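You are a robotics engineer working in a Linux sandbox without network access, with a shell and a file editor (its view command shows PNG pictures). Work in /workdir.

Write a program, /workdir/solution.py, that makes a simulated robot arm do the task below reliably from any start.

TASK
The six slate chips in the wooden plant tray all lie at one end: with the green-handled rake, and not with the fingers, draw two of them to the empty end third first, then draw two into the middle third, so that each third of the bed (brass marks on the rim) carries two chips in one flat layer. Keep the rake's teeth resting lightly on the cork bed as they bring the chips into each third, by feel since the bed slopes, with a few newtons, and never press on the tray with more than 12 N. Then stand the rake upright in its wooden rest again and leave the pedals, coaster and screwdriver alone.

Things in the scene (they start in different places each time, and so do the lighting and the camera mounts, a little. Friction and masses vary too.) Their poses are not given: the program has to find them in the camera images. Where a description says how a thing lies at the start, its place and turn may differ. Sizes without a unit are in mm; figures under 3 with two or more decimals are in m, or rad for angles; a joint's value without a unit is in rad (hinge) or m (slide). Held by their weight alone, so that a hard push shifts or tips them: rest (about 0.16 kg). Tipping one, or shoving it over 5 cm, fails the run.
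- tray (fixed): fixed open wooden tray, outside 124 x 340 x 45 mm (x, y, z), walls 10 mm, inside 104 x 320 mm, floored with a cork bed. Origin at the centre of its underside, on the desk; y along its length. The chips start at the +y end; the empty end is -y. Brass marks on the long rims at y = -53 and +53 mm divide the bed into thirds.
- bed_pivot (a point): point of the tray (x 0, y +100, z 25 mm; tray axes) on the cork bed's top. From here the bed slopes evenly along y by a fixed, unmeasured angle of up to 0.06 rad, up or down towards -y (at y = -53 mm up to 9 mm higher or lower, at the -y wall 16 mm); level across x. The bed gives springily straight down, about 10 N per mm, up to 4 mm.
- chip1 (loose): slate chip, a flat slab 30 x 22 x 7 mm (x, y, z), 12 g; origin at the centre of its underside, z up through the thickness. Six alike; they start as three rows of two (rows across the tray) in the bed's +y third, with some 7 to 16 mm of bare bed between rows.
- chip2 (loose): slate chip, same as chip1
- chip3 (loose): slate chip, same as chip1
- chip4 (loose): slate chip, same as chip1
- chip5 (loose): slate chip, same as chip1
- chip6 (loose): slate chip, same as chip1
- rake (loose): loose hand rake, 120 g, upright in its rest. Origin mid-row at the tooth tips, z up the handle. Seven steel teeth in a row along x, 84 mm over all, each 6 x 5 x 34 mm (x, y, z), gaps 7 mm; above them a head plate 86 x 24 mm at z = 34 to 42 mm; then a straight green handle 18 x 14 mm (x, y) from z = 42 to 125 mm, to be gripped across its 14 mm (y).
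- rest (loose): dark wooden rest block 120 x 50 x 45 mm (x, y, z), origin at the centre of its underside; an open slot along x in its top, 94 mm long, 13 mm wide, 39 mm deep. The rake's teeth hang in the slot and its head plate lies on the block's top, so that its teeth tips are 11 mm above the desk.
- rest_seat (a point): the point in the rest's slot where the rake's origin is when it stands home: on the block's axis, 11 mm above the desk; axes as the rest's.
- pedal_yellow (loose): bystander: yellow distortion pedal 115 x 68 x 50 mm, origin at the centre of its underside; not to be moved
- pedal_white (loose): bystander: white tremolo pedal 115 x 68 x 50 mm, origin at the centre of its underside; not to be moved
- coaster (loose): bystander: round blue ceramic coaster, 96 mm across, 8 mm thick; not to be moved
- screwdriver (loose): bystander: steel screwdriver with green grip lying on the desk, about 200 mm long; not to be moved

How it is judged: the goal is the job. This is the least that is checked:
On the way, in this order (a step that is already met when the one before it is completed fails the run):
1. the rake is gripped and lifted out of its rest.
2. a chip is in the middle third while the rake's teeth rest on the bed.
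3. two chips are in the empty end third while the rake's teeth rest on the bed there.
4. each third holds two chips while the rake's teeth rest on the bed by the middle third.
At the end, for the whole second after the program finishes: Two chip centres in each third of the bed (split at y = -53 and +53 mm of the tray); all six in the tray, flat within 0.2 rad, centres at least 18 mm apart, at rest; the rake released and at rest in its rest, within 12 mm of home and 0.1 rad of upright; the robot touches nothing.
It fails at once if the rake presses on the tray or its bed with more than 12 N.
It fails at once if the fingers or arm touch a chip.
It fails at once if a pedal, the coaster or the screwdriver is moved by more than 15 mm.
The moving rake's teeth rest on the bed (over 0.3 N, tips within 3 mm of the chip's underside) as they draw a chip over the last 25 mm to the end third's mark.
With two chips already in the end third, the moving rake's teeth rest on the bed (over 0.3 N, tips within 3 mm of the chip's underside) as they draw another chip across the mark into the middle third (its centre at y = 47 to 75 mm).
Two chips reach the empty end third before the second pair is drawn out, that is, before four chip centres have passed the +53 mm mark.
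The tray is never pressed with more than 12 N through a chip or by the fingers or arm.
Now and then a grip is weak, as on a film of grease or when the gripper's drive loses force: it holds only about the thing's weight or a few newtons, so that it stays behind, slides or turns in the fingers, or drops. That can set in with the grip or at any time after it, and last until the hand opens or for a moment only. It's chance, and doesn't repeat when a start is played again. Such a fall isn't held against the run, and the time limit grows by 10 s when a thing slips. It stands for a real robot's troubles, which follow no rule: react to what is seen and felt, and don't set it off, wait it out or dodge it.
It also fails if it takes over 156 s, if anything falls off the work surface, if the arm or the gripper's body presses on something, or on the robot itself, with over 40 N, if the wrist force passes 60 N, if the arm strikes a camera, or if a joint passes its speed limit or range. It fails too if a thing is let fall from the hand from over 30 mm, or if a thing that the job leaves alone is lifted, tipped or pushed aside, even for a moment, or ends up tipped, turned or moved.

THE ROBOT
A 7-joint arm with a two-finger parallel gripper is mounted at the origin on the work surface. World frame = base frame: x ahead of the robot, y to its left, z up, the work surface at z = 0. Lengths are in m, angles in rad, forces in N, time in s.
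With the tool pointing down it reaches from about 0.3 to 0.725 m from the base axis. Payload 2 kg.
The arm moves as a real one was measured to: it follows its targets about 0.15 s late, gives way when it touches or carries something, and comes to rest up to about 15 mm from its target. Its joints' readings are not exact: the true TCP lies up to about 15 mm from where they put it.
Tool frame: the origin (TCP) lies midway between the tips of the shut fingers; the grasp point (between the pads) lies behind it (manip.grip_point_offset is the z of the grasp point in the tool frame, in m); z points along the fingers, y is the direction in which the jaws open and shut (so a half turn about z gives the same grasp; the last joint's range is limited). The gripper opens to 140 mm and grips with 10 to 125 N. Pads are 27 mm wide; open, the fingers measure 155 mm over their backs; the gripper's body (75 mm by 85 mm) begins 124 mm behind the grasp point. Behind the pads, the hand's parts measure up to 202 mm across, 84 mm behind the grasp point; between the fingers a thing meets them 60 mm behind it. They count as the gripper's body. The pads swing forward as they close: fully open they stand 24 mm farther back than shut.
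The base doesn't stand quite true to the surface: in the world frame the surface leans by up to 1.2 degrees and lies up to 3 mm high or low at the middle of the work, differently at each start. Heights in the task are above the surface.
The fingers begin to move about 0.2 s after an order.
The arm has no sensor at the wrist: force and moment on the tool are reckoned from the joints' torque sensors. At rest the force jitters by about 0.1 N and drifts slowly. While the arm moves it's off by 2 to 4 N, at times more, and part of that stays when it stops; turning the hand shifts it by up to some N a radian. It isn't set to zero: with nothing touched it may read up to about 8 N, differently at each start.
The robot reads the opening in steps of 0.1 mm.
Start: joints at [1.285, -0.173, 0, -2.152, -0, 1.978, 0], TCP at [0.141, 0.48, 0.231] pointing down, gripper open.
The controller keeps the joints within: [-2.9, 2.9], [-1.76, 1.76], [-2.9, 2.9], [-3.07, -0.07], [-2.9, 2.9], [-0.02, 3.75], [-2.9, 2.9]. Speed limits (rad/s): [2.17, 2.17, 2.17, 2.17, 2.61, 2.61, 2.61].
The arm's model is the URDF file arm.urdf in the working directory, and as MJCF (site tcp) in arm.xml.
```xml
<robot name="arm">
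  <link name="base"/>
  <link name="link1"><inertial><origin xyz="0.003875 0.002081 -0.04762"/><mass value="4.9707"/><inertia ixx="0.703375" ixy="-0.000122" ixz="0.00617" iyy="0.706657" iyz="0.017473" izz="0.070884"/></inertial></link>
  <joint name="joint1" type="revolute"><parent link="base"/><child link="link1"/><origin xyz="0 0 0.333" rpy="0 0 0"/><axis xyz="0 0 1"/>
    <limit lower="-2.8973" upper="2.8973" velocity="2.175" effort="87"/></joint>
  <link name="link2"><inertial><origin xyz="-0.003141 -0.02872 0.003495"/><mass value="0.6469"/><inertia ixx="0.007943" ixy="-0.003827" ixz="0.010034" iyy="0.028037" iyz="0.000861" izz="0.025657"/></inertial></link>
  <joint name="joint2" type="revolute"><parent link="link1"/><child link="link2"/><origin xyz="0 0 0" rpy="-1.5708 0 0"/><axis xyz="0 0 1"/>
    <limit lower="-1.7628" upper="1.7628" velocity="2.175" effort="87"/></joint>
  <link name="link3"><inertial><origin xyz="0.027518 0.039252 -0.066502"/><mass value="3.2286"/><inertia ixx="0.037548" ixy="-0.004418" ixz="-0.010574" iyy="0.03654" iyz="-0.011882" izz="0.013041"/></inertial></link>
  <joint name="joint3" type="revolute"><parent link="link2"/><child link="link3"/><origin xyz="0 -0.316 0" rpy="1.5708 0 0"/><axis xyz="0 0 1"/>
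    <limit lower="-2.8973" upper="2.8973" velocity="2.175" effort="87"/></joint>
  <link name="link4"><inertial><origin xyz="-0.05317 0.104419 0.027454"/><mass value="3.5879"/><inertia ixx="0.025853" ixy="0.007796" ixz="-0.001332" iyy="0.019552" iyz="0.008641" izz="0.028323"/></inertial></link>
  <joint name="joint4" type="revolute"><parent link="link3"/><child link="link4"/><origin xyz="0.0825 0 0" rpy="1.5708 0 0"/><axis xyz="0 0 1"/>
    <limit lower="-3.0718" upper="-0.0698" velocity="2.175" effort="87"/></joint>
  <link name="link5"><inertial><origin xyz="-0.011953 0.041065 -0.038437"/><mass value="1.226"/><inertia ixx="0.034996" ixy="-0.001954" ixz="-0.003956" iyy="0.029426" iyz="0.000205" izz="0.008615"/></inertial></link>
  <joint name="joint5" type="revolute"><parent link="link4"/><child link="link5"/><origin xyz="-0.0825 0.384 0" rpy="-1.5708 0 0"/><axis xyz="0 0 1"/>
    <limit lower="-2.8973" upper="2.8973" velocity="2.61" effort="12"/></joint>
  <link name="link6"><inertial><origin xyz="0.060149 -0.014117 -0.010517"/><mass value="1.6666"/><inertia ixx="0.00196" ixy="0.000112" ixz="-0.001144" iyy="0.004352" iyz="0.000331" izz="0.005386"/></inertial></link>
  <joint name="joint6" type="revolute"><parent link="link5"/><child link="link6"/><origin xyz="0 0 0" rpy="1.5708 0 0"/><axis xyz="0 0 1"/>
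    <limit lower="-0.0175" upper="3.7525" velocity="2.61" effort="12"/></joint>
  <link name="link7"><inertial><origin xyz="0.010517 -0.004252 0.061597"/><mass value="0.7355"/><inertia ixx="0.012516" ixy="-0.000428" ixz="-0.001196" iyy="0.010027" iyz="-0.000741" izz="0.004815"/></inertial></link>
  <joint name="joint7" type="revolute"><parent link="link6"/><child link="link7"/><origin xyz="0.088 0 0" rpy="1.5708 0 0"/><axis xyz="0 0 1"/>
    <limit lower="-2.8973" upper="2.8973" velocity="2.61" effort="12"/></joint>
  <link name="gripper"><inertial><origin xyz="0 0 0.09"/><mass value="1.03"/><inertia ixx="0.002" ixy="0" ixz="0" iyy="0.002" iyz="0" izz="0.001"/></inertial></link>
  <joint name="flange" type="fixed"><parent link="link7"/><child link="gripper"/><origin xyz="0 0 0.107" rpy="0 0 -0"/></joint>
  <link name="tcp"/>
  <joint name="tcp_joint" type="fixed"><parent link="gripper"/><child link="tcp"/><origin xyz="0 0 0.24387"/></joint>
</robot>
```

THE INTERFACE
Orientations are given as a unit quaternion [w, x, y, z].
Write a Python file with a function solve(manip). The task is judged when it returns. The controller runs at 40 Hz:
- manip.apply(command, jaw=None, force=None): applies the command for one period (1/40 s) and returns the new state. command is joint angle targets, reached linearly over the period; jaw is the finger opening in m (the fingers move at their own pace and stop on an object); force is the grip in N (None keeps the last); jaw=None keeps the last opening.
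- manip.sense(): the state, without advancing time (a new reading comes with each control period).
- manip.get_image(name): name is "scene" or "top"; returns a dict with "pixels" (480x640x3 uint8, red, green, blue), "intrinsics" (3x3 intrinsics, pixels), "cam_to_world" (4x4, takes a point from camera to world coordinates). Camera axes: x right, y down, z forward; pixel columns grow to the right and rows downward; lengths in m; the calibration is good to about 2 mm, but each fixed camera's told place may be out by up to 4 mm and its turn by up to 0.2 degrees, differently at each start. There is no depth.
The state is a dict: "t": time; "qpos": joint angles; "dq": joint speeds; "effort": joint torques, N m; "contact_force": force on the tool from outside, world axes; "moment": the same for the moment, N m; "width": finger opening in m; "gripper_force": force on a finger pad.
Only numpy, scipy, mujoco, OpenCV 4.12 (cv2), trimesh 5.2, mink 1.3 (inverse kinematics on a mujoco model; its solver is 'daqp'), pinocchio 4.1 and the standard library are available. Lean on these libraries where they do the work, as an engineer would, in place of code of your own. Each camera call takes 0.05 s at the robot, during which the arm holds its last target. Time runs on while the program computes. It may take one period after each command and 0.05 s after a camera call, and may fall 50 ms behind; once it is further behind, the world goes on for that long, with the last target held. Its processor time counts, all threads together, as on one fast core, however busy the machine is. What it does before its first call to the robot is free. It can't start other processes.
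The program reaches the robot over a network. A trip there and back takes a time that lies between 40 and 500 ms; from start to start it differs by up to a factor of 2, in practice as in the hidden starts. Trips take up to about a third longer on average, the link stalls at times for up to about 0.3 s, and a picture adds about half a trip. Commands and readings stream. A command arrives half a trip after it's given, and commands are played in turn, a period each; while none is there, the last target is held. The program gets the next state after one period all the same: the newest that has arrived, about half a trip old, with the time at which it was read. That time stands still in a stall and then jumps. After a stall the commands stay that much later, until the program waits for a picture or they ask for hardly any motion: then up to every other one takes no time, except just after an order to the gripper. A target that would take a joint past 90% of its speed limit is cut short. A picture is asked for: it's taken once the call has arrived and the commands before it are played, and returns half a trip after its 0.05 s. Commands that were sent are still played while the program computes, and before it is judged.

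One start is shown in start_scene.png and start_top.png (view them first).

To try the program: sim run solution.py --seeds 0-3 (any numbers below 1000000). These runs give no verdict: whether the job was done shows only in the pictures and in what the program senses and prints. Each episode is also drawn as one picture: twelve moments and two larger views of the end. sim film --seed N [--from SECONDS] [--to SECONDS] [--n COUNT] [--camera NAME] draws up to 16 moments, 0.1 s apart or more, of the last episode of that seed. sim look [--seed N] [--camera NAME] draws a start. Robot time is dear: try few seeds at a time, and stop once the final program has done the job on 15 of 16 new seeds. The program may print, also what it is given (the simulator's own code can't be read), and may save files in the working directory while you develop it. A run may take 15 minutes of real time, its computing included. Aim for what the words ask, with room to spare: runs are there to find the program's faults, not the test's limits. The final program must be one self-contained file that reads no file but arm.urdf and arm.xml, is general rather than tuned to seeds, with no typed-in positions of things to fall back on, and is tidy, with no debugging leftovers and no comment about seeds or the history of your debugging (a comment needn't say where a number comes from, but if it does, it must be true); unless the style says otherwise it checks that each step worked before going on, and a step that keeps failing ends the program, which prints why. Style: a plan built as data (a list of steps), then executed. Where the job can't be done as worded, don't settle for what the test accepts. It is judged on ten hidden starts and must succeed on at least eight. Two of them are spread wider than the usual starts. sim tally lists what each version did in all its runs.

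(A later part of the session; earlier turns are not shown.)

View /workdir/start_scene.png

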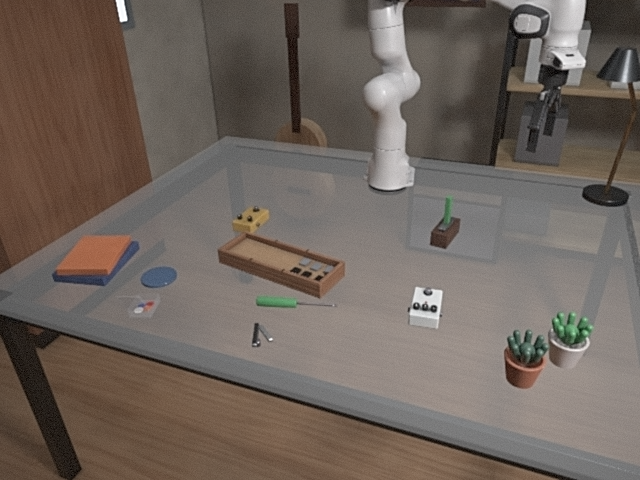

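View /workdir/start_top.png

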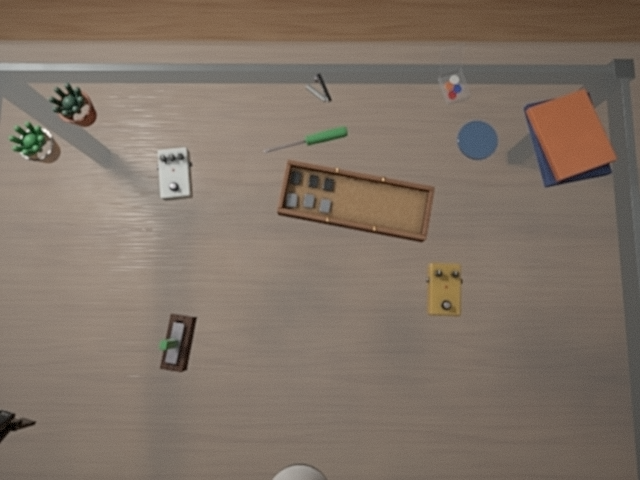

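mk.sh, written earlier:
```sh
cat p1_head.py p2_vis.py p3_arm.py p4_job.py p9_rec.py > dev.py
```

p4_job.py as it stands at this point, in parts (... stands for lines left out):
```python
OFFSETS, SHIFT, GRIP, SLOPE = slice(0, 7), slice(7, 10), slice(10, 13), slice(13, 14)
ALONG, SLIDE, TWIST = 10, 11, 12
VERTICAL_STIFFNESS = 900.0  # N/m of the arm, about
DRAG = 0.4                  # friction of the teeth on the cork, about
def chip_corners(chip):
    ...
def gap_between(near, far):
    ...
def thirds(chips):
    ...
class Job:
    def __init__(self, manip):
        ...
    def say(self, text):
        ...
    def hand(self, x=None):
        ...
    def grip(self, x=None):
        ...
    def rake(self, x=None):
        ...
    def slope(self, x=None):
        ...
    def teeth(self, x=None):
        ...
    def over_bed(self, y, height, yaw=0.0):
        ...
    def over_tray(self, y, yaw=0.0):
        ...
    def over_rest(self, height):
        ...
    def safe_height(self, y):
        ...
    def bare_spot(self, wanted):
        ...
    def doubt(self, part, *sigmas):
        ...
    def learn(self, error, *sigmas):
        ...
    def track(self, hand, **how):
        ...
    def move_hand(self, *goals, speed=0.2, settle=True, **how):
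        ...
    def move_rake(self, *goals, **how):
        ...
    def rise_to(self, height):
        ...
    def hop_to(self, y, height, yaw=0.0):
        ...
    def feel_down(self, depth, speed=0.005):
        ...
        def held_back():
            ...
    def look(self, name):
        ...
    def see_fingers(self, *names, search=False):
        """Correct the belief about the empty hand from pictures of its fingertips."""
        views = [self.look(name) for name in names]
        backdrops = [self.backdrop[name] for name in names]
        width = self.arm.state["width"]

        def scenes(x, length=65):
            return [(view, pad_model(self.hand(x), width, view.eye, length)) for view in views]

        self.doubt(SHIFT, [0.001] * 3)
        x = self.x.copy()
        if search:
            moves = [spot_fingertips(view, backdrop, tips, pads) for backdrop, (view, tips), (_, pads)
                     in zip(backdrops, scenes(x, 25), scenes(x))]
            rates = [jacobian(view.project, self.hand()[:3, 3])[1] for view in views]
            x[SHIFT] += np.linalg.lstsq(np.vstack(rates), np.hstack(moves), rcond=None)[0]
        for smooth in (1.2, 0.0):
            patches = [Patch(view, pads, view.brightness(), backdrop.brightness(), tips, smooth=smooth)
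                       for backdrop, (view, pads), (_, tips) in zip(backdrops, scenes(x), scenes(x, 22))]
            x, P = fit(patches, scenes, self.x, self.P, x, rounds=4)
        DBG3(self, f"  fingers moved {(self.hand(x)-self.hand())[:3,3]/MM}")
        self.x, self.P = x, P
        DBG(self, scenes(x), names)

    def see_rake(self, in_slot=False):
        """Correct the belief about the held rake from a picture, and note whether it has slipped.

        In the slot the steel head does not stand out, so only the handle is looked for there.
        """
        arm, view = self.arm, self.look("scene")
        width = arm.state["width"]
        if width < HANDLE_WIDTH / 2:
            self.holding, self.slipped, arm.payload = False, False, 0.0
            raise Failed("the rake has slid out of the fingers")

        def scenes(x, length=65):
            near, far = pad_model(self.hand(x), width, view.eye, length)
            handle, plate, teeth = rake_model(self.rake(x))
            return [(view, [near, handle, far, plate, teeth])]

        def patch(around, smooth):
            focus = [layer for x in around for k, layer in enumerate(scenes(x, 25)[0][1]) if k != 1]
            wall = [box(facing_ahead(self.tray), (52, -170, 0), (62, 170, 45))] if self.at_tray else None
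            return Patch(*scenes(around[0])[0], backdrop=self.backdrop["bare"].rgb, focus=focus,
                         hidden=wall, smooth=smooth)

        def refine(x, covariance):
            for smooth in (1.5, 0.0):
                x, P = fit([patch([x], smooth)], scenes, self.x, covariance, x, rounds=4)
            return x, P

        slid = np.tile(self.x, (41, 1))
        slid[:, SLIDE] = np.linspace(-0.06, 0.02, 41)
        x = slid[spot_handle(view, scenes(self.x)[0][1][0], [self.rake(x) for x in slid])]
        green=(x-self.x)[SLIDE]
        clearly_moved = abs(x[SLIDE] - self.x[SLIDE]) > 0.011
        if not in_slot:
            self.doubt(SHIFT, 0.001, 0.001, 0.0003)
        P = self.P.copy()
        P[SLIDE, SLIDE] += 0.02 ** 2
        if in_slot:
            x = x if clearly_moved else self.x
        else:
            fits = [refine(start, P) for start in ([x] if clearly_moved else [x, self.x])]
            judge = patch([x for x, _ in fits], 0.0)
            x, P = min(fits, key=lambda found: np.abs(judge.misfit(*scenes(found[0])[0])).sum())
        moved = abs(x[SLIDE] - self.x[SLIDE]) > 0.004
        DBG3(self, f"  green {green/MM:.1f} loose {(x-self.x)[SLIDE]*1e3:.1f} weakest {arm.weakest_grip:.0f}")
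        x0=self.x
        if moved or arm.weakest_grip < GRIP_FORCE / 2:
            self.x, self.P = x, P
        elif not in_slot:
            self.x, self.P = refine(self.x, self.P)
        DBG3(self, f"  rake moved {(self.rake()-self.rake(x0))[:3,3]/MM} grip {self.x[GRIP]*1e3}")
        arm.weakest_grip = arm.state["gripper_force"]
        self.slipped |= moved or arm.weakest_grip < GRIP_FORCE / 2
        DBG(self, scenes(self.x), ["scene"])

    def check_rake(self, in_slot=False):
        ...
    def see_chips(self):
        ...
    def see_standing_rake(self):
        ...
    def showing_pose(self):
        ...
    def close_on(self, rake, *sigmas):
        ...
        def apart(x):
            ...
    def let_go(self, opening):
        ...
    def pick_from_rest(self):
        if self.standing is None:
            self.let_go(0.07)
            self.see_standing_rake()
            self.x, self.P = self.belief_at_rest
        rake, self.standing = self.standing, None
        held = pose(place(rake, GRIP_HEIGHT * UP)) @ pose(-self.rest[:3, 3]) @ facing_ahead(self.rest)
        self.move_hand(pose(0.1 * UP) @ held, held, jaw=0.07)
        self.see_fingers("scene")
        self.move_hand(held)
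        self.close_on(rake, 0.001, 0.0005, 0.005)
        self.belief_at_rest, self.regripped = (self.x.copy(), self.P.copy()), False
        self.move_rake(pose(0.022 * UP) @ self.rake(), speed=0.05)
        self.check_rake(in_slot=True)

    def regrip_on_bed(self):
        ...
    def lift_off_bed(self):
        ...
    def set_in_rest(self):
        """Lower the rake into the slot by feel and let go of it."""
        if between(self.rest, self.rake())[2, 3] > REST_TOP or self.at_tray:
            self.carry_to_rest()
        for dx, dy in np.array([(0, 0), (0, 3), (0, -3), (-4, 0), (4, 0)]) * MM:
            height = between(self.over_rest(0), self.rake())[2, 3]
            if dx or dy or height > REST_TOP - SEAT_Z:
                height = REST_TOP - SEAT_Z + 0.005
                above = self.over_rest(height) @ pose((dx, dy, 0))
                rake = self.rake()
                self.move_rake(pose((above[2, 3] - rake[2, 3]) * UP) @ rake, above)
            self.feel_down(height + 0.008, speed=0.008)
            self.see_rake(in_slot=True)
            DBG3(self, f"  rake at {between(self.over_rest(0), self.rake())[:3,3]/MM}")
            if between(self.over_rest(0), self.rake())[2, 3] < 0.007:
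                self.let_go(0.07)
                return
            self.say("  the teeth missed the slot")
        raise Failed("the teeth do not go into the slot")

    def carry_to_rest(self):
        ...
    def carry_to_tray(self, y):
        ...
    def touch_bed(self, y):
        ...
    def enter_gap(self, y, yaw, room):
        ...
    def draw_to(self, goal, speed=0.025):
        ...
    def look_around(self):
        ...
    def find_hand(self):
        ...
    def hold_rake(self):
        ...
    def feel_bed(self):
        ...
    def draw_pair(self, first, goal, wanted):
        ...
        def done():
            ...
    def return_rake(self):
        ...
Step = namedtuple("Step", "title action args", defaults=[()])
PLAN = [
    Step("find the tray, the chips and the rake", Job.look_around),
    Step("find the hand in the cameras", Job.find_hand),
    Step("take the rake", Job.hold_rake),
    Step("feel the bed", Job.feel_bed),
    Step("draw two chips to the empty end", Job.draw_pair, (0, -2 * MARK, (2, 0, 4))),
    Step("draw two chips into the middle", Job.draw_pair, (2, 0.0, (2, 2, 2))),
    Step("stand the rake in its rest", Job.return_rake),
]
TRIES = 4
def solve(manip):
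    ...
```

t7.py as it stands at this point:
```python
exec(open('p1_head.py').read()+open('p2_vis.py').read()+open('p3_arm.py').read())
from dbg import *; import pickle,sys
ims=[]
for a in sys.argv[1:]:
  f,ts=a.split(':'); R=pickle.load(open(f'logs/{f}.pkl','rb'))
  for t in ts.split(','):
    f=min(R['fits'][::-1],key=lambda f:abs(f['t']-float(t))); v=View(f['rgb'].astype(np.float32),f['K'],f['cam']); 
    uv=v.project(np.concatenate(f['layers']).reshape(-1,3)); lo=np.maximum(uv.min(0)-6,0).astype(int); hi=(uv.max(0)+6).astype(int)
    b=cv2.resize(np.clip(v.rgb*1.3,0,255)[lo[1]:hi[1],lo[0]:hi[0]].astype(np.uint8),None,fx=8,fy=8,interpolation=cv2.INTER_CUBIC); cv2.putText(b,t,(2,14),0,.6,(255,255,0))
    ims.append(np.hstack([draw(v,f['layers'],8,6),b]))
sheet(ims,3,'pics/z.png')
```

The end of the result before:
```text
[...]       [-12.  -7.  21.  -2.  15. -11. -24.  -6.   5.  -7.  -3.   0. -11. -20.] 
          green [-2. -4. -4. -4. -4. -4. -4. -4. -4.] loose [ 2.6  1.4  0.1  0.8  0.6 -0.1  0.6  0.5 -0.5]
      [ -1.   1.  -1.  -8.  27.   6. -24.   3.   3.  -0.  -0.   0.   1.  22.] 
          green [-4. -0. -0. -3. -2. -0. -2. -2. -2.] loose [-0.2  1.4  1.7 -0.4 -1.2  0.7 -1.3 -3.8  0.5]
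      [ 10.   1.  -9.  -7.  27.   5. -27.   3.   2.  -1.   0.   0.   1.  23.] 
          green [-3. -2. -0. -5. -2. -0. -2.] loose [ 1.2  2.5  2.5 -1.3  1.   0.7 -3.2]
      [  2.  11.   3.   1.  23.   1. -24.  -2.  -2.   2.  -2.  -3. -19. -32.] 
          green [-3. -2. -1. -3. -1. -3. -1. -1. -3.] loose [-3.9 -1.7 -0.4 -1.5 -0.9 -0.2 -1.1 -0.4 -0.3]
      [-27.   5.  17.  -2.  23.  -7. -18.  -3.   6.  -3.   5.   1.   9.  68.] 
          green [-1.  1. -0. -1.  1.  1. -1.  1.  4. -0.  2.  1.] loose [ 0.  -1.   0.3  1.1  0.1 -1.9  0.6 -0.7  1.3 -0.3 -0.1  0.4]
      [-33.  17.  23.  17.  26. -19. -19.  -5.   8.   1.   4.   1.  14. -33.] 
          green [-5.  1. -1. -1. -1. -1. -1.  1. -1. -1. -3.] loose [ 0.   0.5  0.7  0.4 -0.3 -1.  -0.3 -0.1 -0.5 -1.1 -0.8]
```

```bash
cd /workdir; python - <<'E'
s=open('p4_job.py').read()
s=s.replace('''        clearly_moved = abs(x[SLIDE] - self.x[SLIDE]) > 0.011
''','''        rough = abs(x[SLIDE] - self.x[SLIDE])
''').replace("x if clearly_moved else self.x","x if rough > 0.012 else self.x").replace("([x] if clearly_moved else [x, self.x])","([self.x, x] if rough > 0.003 else [self.x])").replace("self.x[SLIDE]) > 0.004\n","self.x[SLIDE]) > 0.0045\n").replace("pose(0.022 * UP)","pose(0.026 * UP)")
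open('p4_job.py','w').write(s)
E
sh mk.sh; sim run dev.py --seeds 0,4,5,7,8,9 > logs/o.txt; grep -v -e "rake moved" -e "fingers moved" logs/o.txt | awk '/green/{printf "[%s/%s/%s]",$4,$6,$8; next} {print}' | cut -c1-200
```

```text
seed 0: ran (105.71 s, 3.98 s of it while the program computed)
  peaks (forces smoothed over 0.04 s; joint_speed as a share of its limit): {'wrist_N': 7.42, 'joint_speed': 0.29}
  printed:
       0.0 s  find the tray, the chips and the rake
       3.1 s  pan [ 0.824 -0.514  0.   ] lag 0.76 tray [0.54 0.02 0.  ] [ 0.016  0.003 -0.215] rest [0.415 0.225 0.003] -0.15
       3.1 s  find the hand in the cameras
       8.5 s  take the rake
[-1.8/0.0/58]      17.4 s  feel the bed
[-3.8/2.0/58]      28.4 s    gone 19.0 held 5.0 F 5.6 teeth [ 0.581 19.288 -3.203]
[-3.1/1.2/58]      35.4 s    gone 10.5 held 4.0 F 3.9 teeth [  0.503 -51.11   -1.967]
[-5.5/-0.3/58]      36.2 s    the bed slopes by +0.046 rad
      36.2 s  draw two chips to the empty end
      36.2 s    gap 86.3 -0.02 room 2.4
[-1.5/0.6/58]      45.7 s    gone 15.4 held 5.0 F 4.8 teeth [ 0.384 85.693 -0.096]
[-5.6/-0.5/58]      55.1 s    drawn with 3.9 N on the bed
      55.1 s    chip should be at -106.8
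[-5.6/-0.2/58]      61.8 s    chips at y = [-104, -104, 104, 106, 144, 145] mm
      61.8 s    chips [-104.3 -103.5  104.3  106.1  144.   144.8] x [ 24. -26.  25. -27. -21.  27.] [-0.04 -0.02 -0.14  0.13  0.    0.05]
      61.8 s  draw two chips into the middle
      61.8 s    gap 125.9 0.00 room 4.5
[-3.6/0.7/58][-5.7/1.0/58]      73.3 s    gone 15.9 held 5.1 F 5.7 teeth [  0.245 125.216  -0.486]
[-3.8/-0.5/58]      80.2 s    drawn with 4.3 N on the bed
      80.2 s    chip should be at -1.1
[-7.8/-0.1/58]      86.2 s    chips at y = [-104, -104, 2, 2, 144, 145] mm
      86.2 s    chips [-104.  -103.6    2.     2.4  144.   144.8] x [ 24. -26.  25. -27. -21.  27.] [-0.06 -0.01  0.01 -0.02 -0.01  0.04]
      86.2 s  stand the rake in its rest
[-3.8/-1.0/58]      97.8 s    gone 45.0 held 7.4 F 9.1 teeth [-163.553  174.157  -12.57 ]
[-3.4/0.0/58]      98.7 s    rake at [ 2.424 -0.244  1.407]
     103.8 s    the rake stands 5 mm from home and 0.01 rad from upright
     103.8 s  done
    logs/r_54_23.pkl
seed 4: ran (96.49 s, 3.3 s of it while the program computed)
  peaks (forces smoothed over 0.04 s; joint_speed as a share of its limit): {'wrist_N': 5.27, 'joint_speed': 0.46}
  printed:
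       0.0 s  find the tray, the chips and the rake
       2.4 s  pan [ 0.53  -0.098  0.   ] lag 0.61 tray [0.558 0.074 0.   ] [-0.001  0.012 -0.187] rest [0.556 0.411 0.   ] 0.18
       2.4 s  find the hand in the cameras
       7.2 s  take the rake
[-0.4/0.0/58]      15.2 s  feel the bed
[-2.4/0.1/58]      25.3 s    gone 17.3 held 3.8 F 3.8 teeth [ 0.741 19.653 -1.826]
[-0.3/0.7/58]      31.7 s    gone 10.3 held 4.2 F 2.3 teeth [  0.579 -50.371  -1.418]
[-6.6/0.6/58]      32.3 s    the bed slopes by +0.026 rad
      32.3 s  draw two chips to the empty end
      32.3 s    gap 85.6 -0.01 room 4.0
[-2.7/-1.7/58]      41.2 s    gone 15.0 held 4.0 F 5.1 teeth [ 0.468 85.041 -0.455]
[-0.6/0.3/58]      50.3 s    drawn with 4.1 N on the bed
      50.3 s    chip should be at -106.1
[-4.7/-0.0/58]      56.2 s    chips at y = [-104, -103, 104, 107, 143, 144] mm
      56.2 s    chips [-103.6 -103.2  103.5  106.7  143.2  143.9] x [ 25. -21.  28. -22. -25.  24.] [-0.06 -0.03  0.04  0.13  0.03 -0.02]
      56.2 s  draw two chips into the middle
      56.2 s    gap 125.9 0.01 room 3.8
[-0.7/-0.4/58][-0.7/-0.6/58]      66.4 s    gone 15.3 held 4.0 F 5.4 teeth [  0.372 125.654  -0.81 ]
[-2.7/-1.1/58]      72.9 s    drawn with 4.3 N on the bed
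      72.9 s    chip should be at -0.5
[-4.7/-1.6/58]      78.6 s    chips at y = [-103, -103, 2, 3, 144, 144] mm
      78.6 s    chips [-103.5 -103.3    2.5    2.6  143.5  143.6] x [ 25. -21.  27. -23. -25.  25.] [-0.03 -0.02  0.01 -0.03  0.08 -0.02]
      78.6 s  stand the rake in its rest
[-0.4/1.2/58]      89.5 s    gone 44.6 held 5.8 F 6.0 teeth [-63.318 331.72  -13.919]
[-0.6/0.0/58]      90.2 s    rake at [0.935 0.411 0.086]
      94.6 s    the rake stands 4 mm from home and 0.04 rad from upright
      94.6 s  done
    logs/r_56_41.pkl
seed 5: ran (110.98 s, 2.96 s of it while the program computed)
  peaks (forces smoothed over 0.04 s; joint_speed as a share of its limit): {'wrist_N': 5.47, 'joint_speed': 0.33}
  printed:
       0.0 s  find the tray, the chips and the rake
       2.3 s  pan [ 0.529 -0.189  0.   ] lag 0.57 tray [0.567 0.103 0.   ] [ 0.017 -0.003 -0.096] rest [0.423 0.256 0.002] 0.01
       2.3 s  find the hand in the cameras
       7.0 s  take the rake
[0.2/0.0/14]      14.9 s    failed: the grip is weak or has slipped (the rake is -0 mm up in it)
      20.3 s    gone 32.2 held 2.3 F 0.3 teeth [-157.394  138.995  -17.94 ]
[4.2/0.0/14]      20.9 s    rake at [ 0.957  0.65  -3.925]
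[-0.2/0.0/58]      34.4 s  feel the bed
[1.8/2.2/58]      42.9 s    gone 12.6 held 3.8 F 3.9 teeth [ 0.26  19.697  2.721]
[-1.5/-0.1/58]      48.7 s    gone 8.4 held 3.5 F 4.5 teeth [  0.456 -50.74   -0.155]
[0.4/-0.0/58]      49.3 s    the bed slopes by -0.034 rad
      49.3 s  draw two chips to the empty end
      49.3 s    gap 87.1 -0.03 room 4.3
[0.4/-0.2/58]      58.1 s    gone 15.4 held 4.0 F 4.5 teeth [ 0.186 86.9   -0.848]
[-1.6/-1.6/58]      67.2 s    drawn with 4.2 N on the bed
      67.2 s    chip should be at -108.9
[-1.6/-0.6/58]      73.0 s    chips at y = [-107, -106, 105, 106, 142, 142] mm
      73.0 s    chips [-106.9 -106.3  104.7  105.7  141.7  142.2] x [-27.  26.  25. -21. -25.  28.] [ 0.01  0.02  0.02 -0.01 -0.11 -0.02]
      73.0 s  draw two chips into the middle
      73.0 s    gap 122.7 -0.01 room 3.7
[0.5/0.7/58][0.3/-0.9/58]      82.8 s    gone 14.6 held 3.6 F 5.1 teeth [  0.138 122.752  -0.567]
[0.3/-1.5/58]      89.1 s    drawn with 4.2 N on the bed
      89.1 s    chip should be at -1.5
[0.3/-0.8/58]      94.3 s    chips at y = [-107, -106, 0, 1, 142, 142] mm
      94.3 s    chips [-106.9 -106.3   -0.2    0.5  141.8  142.3] x [-27.  26. -22.  24. -25.  28.] [ 0.01  0.01  0.02  0.02 -0.11 -0.01]
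      94.3 s  stand the rake in its rest
[-0.2/5.4/58]     104.1 s    gone 39.8 held 5.6 F 5.5 teeth [-157.512  138.372   -8.93 ]
[-5.6/0.0/58]     104.7 s    rake at [ 0.668 -0.32   5.07 ]
     109.2 s    the rake stands 2 mm from home and 0.01 rad from upright
     109.2 s  done
    logs/r_57_26.pkl
seed 7: ran (100.01 s, 3.19 s of it while the program computed)
  peaks (forces smoothed over 0.04 s; joint_speed as a share of its limit): {'wrist_N': 7.18, 'joint_speed': 0.29}
  printed:
       0.0 s  find the tray, the chips and the rake
       2.8 s  pan [0.586 0.083 0.   ] lag 0.70 tray [ 0.52  -0.072  0.   ] [ 0.015 -0.005 -0.12 ] rest [0.512 0.229 0.004] -0.18
       2.8 s  find the hand in the cameras
       7.9 s  take the rake
[-2.1/0.0/58]      16.4 s  feel the bed
[-2.1/-0.6/58]      26.1 s    gone 14.5 held 3.6 F 6.0 teeth [ 0.464 19.306  0.183]
[-3.7/-0.2/58]      32.5 s    gone 9.1 held 4.0 F 5.4 teeth [  0.236 -51.068  -0.56 ]
[-3.7/0.9/58]      33.3 s    the bed slopes by -0.003 rad
      33.3 s  draw two chips to the empty end
      33.3 s    gap 85.3 0.00 room 2.9
[-1.8/-0.9/58]      42.6 s    gone 16.1 held 4.3 F 4.2 teeth [ 0.346 84.693 -1.043]
[-1.8/-1.9/58]      51.8 s    drawn with 4.0 N on the bed
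      51.8 s    chip should be at -107.4
[-3.7/0.3/58]      58.1 s    chips at y = [-106, -106, 103, 104, 140, 141] mm
      58.1 s    chips [-106.2 -105.9  103.5  104.   139.7  141. ] x [ 25. -26. -25.  26. -22.  24.] [-0.03 -0.01  0.14 -0.02  0.06 -0.01]
      58.1 s  draw two chips into the middle
      58.1 s    gap 122.6 0.02 room 3.4
[-1.7/0.3/58][-1.8/-0.6/58]      69.0 s    gone 16.5 held 4.7 F 4.1 teeth [  0.329 121.969  -1.169]
[-1.8/-1.2/58]      75.6 s    drawn with 4.1 N on the bed
      75.6 s    chip should be at -1.0
[0.2/0.7/58]      81.4 s    chips at y = [-106, -106, 0, 1, 140, 141] mm
      81.4 s    chips [-106.1 -105.9    0.2    0.6  139.7  140.9] x [ 24. -26.  26. -26. -22.  24.] [-0.04 -0.01 -0.04 -0.02  0.05 -0.03]
      81.4 s  stand the rake in its rest
[-2.1/-0.3/58]      92.4 s    gone 46.6 held 7.2 F 6.3 teeth [-42.875 297.9   -14.267]
[-1.9/0.0/58]      93.3 s    rake at [ 1.044 -0.264 -0.285]
      98.2 s    the rake stands 6 mm from home and 0.02 rad from upright
      98.2 s  done
    logs/r_52_23.pkl
seed 8: ran (94.88 s, 2.85 s of it while the program computed)
  peaks (forces smoothed over 0.04 s; joint_speed as a share of its limit): {'wrist_N': 5.91, 'joint_speed': 0.33}
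  printed:
       0.0 s  find the tray, the chips and the rake
       2.2 s  pan [ 0.85  -0.128  0.   ] lag 0.55 tray [ 0.561 -0.057  0.   ] [-0.002  0.005  0.124] rest [0.365 0.286 0.   ] -0.14
       2.2 s  find the hand in the cameras
       7.1 s  take the rake
[0.3/0.0/58]      14.7 s  feel the bed
[-1.7/-1.5/58]      25.6 s    gone 20.0 held 3.4 F 5.0 teeth [ 0.211 19.817 -5.641]
[-0.9/0.7/58]      31.2 s    gone 7.9 held 3.1 F 2.9 teeth [ -0.016 -49.821  -0.281]
[-1.0/-0.9/58]      31.9 s    the bed slopes by +0.062 rad
      31.9 s  draw two chips to the empty end
      31.9 s    gap 87.0 0.00 room 4.1
[-0.9/-2.1/58]      40.6 s    gone 15.8 held 4.1 F 4.2 teeth [ 0.109 87.061 -1.199]
[3.4/-2.5/58]      49.7 s    drawn with 4.0 N on the bed
      49.7 s    chip should be at -106.4
[1.4/-0.3/58]      55.8 s    chips at y = [-106, -105, 106, 106, 142, 143] mm
      55.8 s    chips [-105.5 -105.2  106.   106.2  142.3  142.7] x [-26.  22.  26. -26.  24. -25.] [ 0.   -0.06  0.08 -0.12 -0.06 -0.1 ]
      55.8 s  draw two chips into the middle
      55.8 s    gap 124.4 -0.01 room 3.3
[-0.6/0.0/58][-0.5/-0.9/58]      65.5 s    gone 15.0 held 3.6 F 5.7 teeth [  0.128 124.157  -0.928]
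[1.5/-2.8/58]      71.7 s    drawn with 4.1 N on the bed
      71.7 s    chip should be at -0.5
[-0.5/-0.9/58]      77.1 s    chips at y = [-105, -105, 1, 1, 142, 143] mm
      77.1 s    chips [-105.5 -105.     0.5    1.2  142.4  142.7] x [-26.  22. -25.  25.  24. -25.] [ 0.01 -0.05 -0.02 -0.04 -0.06 -0.12]
      77.1 s  stand the rake in its rest
[0.3/0.2/58]      88.1 s    gone 44.6 held 5.8 F 5.9 teeth [-150.898  364.903  -14.019]
[0.2/0.0/58]      88.8 s    rake at [ 1.234  0.949 -0.002]
      93.2 s    the rake stands 4 mm from home and 0.02 rad from upright
      93.2 s  done
    logs/r_56_29.pkl
seed 9: ran (99.85 s, 2.78 s of it while the program computed)
  peaks (forces smoothed over 0.04 s; joint_speed as a share of its limit): {'wrist_N': 6.63, 'joint_speed': 0.44}
  printed:
       0.0 s  find the tray, the chips and the rake
       2.7 s  pan [ 1.133 -0.043  0.   ] lag 0.68 tray [0.629 0.013 0.   ] [ 0.001 -0.006  0.121] rest [ 0.51   0.322 -0.   ] -0.01
       2.7 s  find the hand in the cameras
       7.6 s  take the rake
[-3.9/0.0/58]      16.1 s  feel the bed
[-3.9/0.1/58]      27.0 s    gone 19.5 held 4.2 F 5.0 teeth [ 0.544 19.774 -4.003]
[-0.1/-1.2/58]      33.3 s    gone 9.4 held 4.4 F 3.3 teeth [  0.293 -50.466  -0.141]
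[0.1/-1.4/58]      34.0 s    the bed slopes by +0.040 rad
      34.0 s  draw two chips to the empty end
      34.0 s    gap 87.3 -0.02 room 2.7
[0.3/-0.3/58]      43.1 s    gone 15.9 held 4.0 F 4.4 teeth [ 0.278 87.229 -1.133]
[-1.7/-1.9/58]      52.3 s    drawn with 4.1 N on the bed
      52.3 s    chip should be at -107.4
[-1.6/-0.6/58]      58.7 s    chips at y = [-106, -105, 104, 107, 142, 144] mm
      58.7 s    chips [-106.1 -105.5  103.6  106.8  142.3  143.5] x [-24.  26.  26. -22.  24. -22.] [-0.   -0.12 -0.09 -0.1  -0.09 -0.11]
      58.7 s  draw two chips into the middle
      58.7 s    gap 123.6 -0.06 room 4.2
[-1.6/0.5/58][-1.7/-1.3/58]      69.5 s    gone 16.4 held 4.7 F 3.3 teeth [  0.398 123.397  -0.946]
[-1.7/-1.4/58]      75.9 s    drawn with 3.9 N on the bed
      75.9 s    chip should be at -1.4
[-1.6/0.1/58]      81.6 s    chips at y = [-106, -105, 0, 1, 143, 144] mm
      81.6 s    chips [-106.  -105.4   -0.2    0.7  143.3  143.7] x [-24.  26. -23.  26.  24. -22.] [ 0.   -0.12 -0.01 -0.03 -0.08 -0.12]
      81.6 s  stand the rake in its rest
[-3.9/0.1/58]      92.7 s    gone 46.2 held 6.9 F 5.7 teeth [-80.04  321.168 -14.304]
[-2.1/0.0/58]      93.4 s    rake at [ 0.837  0.144 -0.284]
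      98.1 s    the rake stands 3 mm from home and 0.01 rad from upright
      98.1 s  done
    logs/r_63_32.pkl
seed 0 drawn, picture: /workdir/pics/film_30_0.png
seed 4 drawn, picture: /workdir/pics/film_30_4.png
seed 5 drawn, picture: /workdir/pics/film_30_5.png
seed 7 drawn, picture: /workdir/pics/film_30_7.png
seed 8 drawn, picture: /workdir/pics/film_30_8.png
seed 9 drawn, picture: /workdir/pics/film_30_9.png
6 run
```

```bash
cd /workdir; python - <<'E'
import pickle
exec(open('p1_head.py').read()+open('p2_vis.py').read())
np.set_printoptions(precision=3,suppress=True,linewidth=170)
for f in ('r_54_23','r_56_41','r_57_26','r_52_23','r_56_29','r_63_32','r_61_-23','r_60_-33'):
    R=pickle.load(open(f'logs/{f}.pkl','rb')); mk=lambda s:View(s[1]['pixels'].astype('f'),s[1]['intrinsics'],s[1]['cam_to_world']); S=R['shots']
    tray,rest,turn=survey(mk(S[0]),mk(S[2]))
    for a,b in ((0,2),(-2,-1)):
        r,k=find_standing_rake([mk(S[a]),mk(S[b]).moved(turn)],rest); T=between(r,k); print(f,between(rest,r)[:2,3]*1e3,T[:3,3]*1e3-[0,0,11],angles(T))
E
cat >> p9_rec.py <<'E'

INJECT=[]
def _hook(name,call,delay,n,fake):
    orig=getattr(Job,name); cnt=[0]
    def f(s,*a,**k):
        cnt[0]+=1
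        if cnt[0]==call: s.arm.manip.inj=[delay,n,fake]; s.say(f'INJECT {name} {delay} {n} {fake}')
        return orig(s,*a,**k)
    setattr(Job,name,f)
_apply=Rec.apply
def _inj(s,q,jaw=None,force=None):
    i=getattr(s,'inj',None)
    if i:
        i[0]-=1
        if i[0]<=0 and i[1]>=0: jaw=0.016 if i[1]>0 else 0.0; i[1]-=1
    r=_apply(s,q,jaw,force)
    if i and i[2] and i[0]<=0: r=dict(r,gripper_force=58.)
    if i and i[1]<0 and i[0]<-200: s.inj=None
    return r
Rec.apply=_inj
E
python - <<'E'
s=open('p4_job.py').read()
s=s.replace("self.rake())[2, 3] < 0.007:","self.rake())[2, 3] < 0.012:")
open('p4_job.py','w').write(s)
E
sh mk.sh
(cat dev.py; echo "_hook('carry_to_tray',1,70,3,True); _hook('lift_off_bed',2,0,45,True)") > i1.py
(cat dev.py; echo "_hook('move_rake',1,0,40,True); _hook('enter_gap',2,45,8,True)") > i2.py
cat > f.sh <<'E'
grep -v -e "rake moved" -e "fingers moved" -e "should be" -e "chips \[" | awk '/green/{printf "[%s/%s/%s]",$4,$6,$8; next} {print}' | cut -c1-220
E
sim run i1.py --seeds 20 | tee logs/i1.txt | sh f.sh;  sim run i2.py --seeds 21 | tee logs/i2.txt| sh f.sh
```

```text
r_54_23 [-0.885  0.257] [ 1.207  0.874 -2.945] [ 0.018  0.006 -0.022]
r_54_23 [-0.894  0.326] [ 3.425  1.195 -3.621] [ 0.01   0.001 -0.025]
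r_56_41 [0.612 0.722] [ 0.823  0.323 -3.321] [ 0.022 -0.04   0.001]
r_56_41 [0.675 0.88 ] [ 2.05   0.385 -2.865] [ 0.019 -0.032  0.007]
r_57_26 [0.203 0.296] [-0.917 -1.396 -0.451] [-0.009  0.007  0.025]
r_57_26 [0.067 0.296] [ 0.797 -1.878 -0.932] [-0.006  0.002 -0.001]
r_52_23 [-0.941  0.803] [ 2.4   -1.194 -2.171] [ 0.009 -0.014  0.006]
r_52_23 [-1.09   0.839] [ 5.281  0.224 -3.113] [ 0.001 -0.024 -0.025]
r_56_29 [-1.027  1.029] [ 0.493 -1.116 -0.885] [0.008 0.015 0.009]
r_56_29 [-0.997  1.119] [ 2.706  0.359 -3.093] [ 0.002  0.019 -0.009]
r_63_32 [-0.191  0.735] [ 0.843  0.097 -2.741] [ 0.022 -0.01   0.004]
r_63_32 [-0.149  0.768] [ 1.076  0.504 -2.939] [0.011 0.003 0.007]
r_61_-23 [-0.618  0.872] [ 2.362 -2.232 -2.345] [-0.017 -0.008  0.02 ]
r_61_-23 [-0.223  0.695] [ 1.853 -0.273 -3.953] [-0.01   0.001  0.019]
r_60_-33 [-1.09   0.887] [ 2.632 -1.708 -2.939] [ 0.015 -0.022 -0.013]
r_60_-33 [-0.867  0.301] [ 1.281  0.409 -2.643] [-0.009 -0.012  0.017]
seed 20: ran (146.91 s, 4.01 s of it while the program computed)
  peaks (forces smoothed over 0.04 s; joint_speed as a share of its limit): {'wrist_N': 6.63, 'joint_speed': 0.42}
  printed:
       0.0 s  find the tray, the chips and the rake
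       3.1 s  pan [ 0.824 -0.093  0.   ] lag 0.77 tray [ 0.587 -0.059  0.   ] [-0.014 -0.014  0.01 ] rest [ 0.403  0.401 -0.009] -0.11
       3.1 s  find the hand in the cameras
       8.1 s  take the rake
[-2.3/0.0/58]      16.8 s  feel the bed
      16.8 s  INJECT carry_to_tray 70 3 True
[-24.3/-27.8/58]      22.0 s    failed: the grip is weak or has slipped (the rake is -28 mm up in it)
[1.6/-0.0/58]      30.4 s    gone 19.0 held 4.1 F 5.6 teeth [-1.592 14.572 -3.516]
[3.6/-0.9/60][0.4/0.1/58]      45.5 s    gone 20.1 held 4.4 F 7.4 teeth [-0.231 20.263 -4.469]
[0.3/0.7/58]      51.5 s    gone 5.9 held 4.0 F 5.9 teeth [  0.021 -49.622   2.238]
[-0.1/0.4/58]      52.4 s    the bed slopes by +0.023 rad
      52.4 s  draw two chips to the empty end
      52.4 s    gap 85.0 0.03 room 3.6
[3.5/-1.4/58]      61.9 s    gone 16.5 held 3.9 F 4.2 teeth [-0.378 84.942 -2.328]
[1.7/-1.4/58]      71.2 s    drawn with 4.3 N on the bed
      71.2 s  INJECT lift_off_bed 0 45 True
[-12.5/-14.3/58]      73.9 s    failed: the grip is weak or has slipped (the rake is -14 mm up in it)
      77.1 s    gone 6.8 held 4.5 F 2.4 teeth [  1.863 -93.153   0.69 ]
[1.8/0.8/58][-0.2/0.3/58]      88.8 s    chips at y = [-108, -107, 102, 104, 140, 142] mm
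      88.8 s  draw two chips into the middle
      88.8 s    gap 122.0 0.03 room 4.8
[-0.4/1.6/58]      97.6 s    gone 12.8 held 4.7 F 4.6 teeth [-0.044 20.053 -0.776]
[0.9/0.9/58]     103.9 s    gone 7.8 held 4.0 F 3.8 teeth [ -0.079 -49.498   0.205]
[0.7/-0.1/58]     104.7 s    the bed slopes by +0.012 rad
[0.6/-0.1/58]     114.6 s    gone 16.5 held 4.7 F 4.3 teeth [ -0.157 122.234  -1.607]
[0.6/-2.1/58]     121.2 s    drawn with 4.6 N on the bed
[-1.5/-0.9/58]     127.2 s    chips at y = [-108, -107, -1, 0, 140, 142] mm
     127.2 s  stand the rake in its rest
[0.6/0.2/58]     139.1 s    gone 45.8 held 6.8 F 8.3 teeth [-179.528  463.753  -14.183]
[0.4/0.0/58]     140.0 s    rake at [-0.947  1.85  -0.192]
     145.0 s    the rake stands 3 mm from home and 0.02 rad from upright
     145.0 s  done
    logs/r_59_40.pkl
seed 20 drawn, picture: /workdir/pics/film_31_20.png
1 run
seed 21: ran (161.75 s, 4.16 s of it while the program computed)
  peaks (forces smoothed over 0.04 s; joint_speed as a share of its limit): {'wrist_N': 8.44, 'joint_speed': 0.57}
  printed:
       0.0 s  find the tray, the chips and the rake
       3.1 s  pan [ 0.425  0.642 -0.   ] lag 0.77 tray [ 0.638 -0.094  0.   ] [-0.007  0.008 -0.183] rest [ 0.435 -0.217  0.002] 0.08
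       3.1 s  find the hand in the cameras
       9.4 s  take the rake
      15.7 s  INJECT move_rake 0 40 True
[-28.0/-28.0/58]      18.3 s    failed: the grip is weak or has slipped (the rake is -28 mm up in it)
      21.0 s    gone 7.6 held 7.2 F 4.0 teeth [-175.861 -158.471  -14.905]
[2.0/0.0/58]      21.8 s    rake at [-0.304  0.603 -3.232]
[0.1/0.0/58]      37.2 s  feel the bed
[2.1/4.4/58]      48.2 s    gone 20.1 held 5.0 F 3.7 teeth [ 0.741 19.712 -3.718]
[-0.2/0.8/58]      54.7 s    gone 9.0 held 4.4 F 3.5 teeth [  0.65  -50.132   0.157]
[-0.6/1.5/58]      55.4 s    the bed slopes by +0.030 rad
      55.4 s  draw two chips to the empty end
      55.4 s    gap 86.0 0.01 room 4.5
[-1.0/0.2/58]      65.0 s    gone 16.3 held 4.9 F 6.8 teeth [ 0.41  85.763 -0.678]
[1.0/-0.6/58]      74.4 s    drawn with 3.9 N on the bed
[-3.0/0.9/58]      80.9 s    chips at y = [-105, -105, 105, 106, 142, 142] mm
      80.9 s  draw two chips into the middle
      80.9 s    gap 123.4 0.00 room 3.3
[-1.2/0.8/58]      84.0 s  INJECT enter_gap 45 8 True
[-13.1/-15.0/58]      86.9 s    failed: the grip is weak or has slipped (the rake is -12 mm up in it)
      90.0 s    gone 6.0 held 5.3 F 4.1 teeth [  0.015 124.46    0.518]
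[1.9/-0.5/58][-2.2/-0.4/14]      98.0 s    failed: the grip is weak or has slipped (the rake is -0 mm up in it)
[-1.8/-0.7/14]     105.0 s    gone 9.0 held 2.7 F 2.4 teeth [ 1.969 75.292 -2.495]
[-1.0/2.5/14][-0.2/0.0/58]     112.6 s    gap 123.4 0.00 room 3.3
     117.7 s    gone 9.0 held 5.0 F 3.8 teeth [ 0.713 19.893  0.233]
[-2.1/1.2/58]     118.5 s    the bed slopes by +0.025 rad
[1.7/-0.2/58]     127.8 s    gone 16.5 held 5.1 F 5.6 teeth [  0.507 123.602  -0.759]
[-2.2/1.0/58]     134.5 s    drawn with 4.0 N on the bed
[-0.3/-0.3/58]     140.7 s    chips at y = [-105, -105, 0, 0, 142, 143] mm
     140.7 s  stand the rake in its rest
[-0.3/-1.3/58]     153.8 s    gone 46.8 held 7.5 F 7.0 teeth [-176.84  -157.881  -14.014]
[-3.2/0.0/58]     154.6 s    rake at [ 0.652  0.202 -0.041]
     159.8 s    the rake stands 2 mm from home and 0.01 rad from upright
     159.8 s  done
    logs/r_64_-22.pkl
seed 21 drawn, picture: /workdir/pics/film_32_21.png
1 run
```

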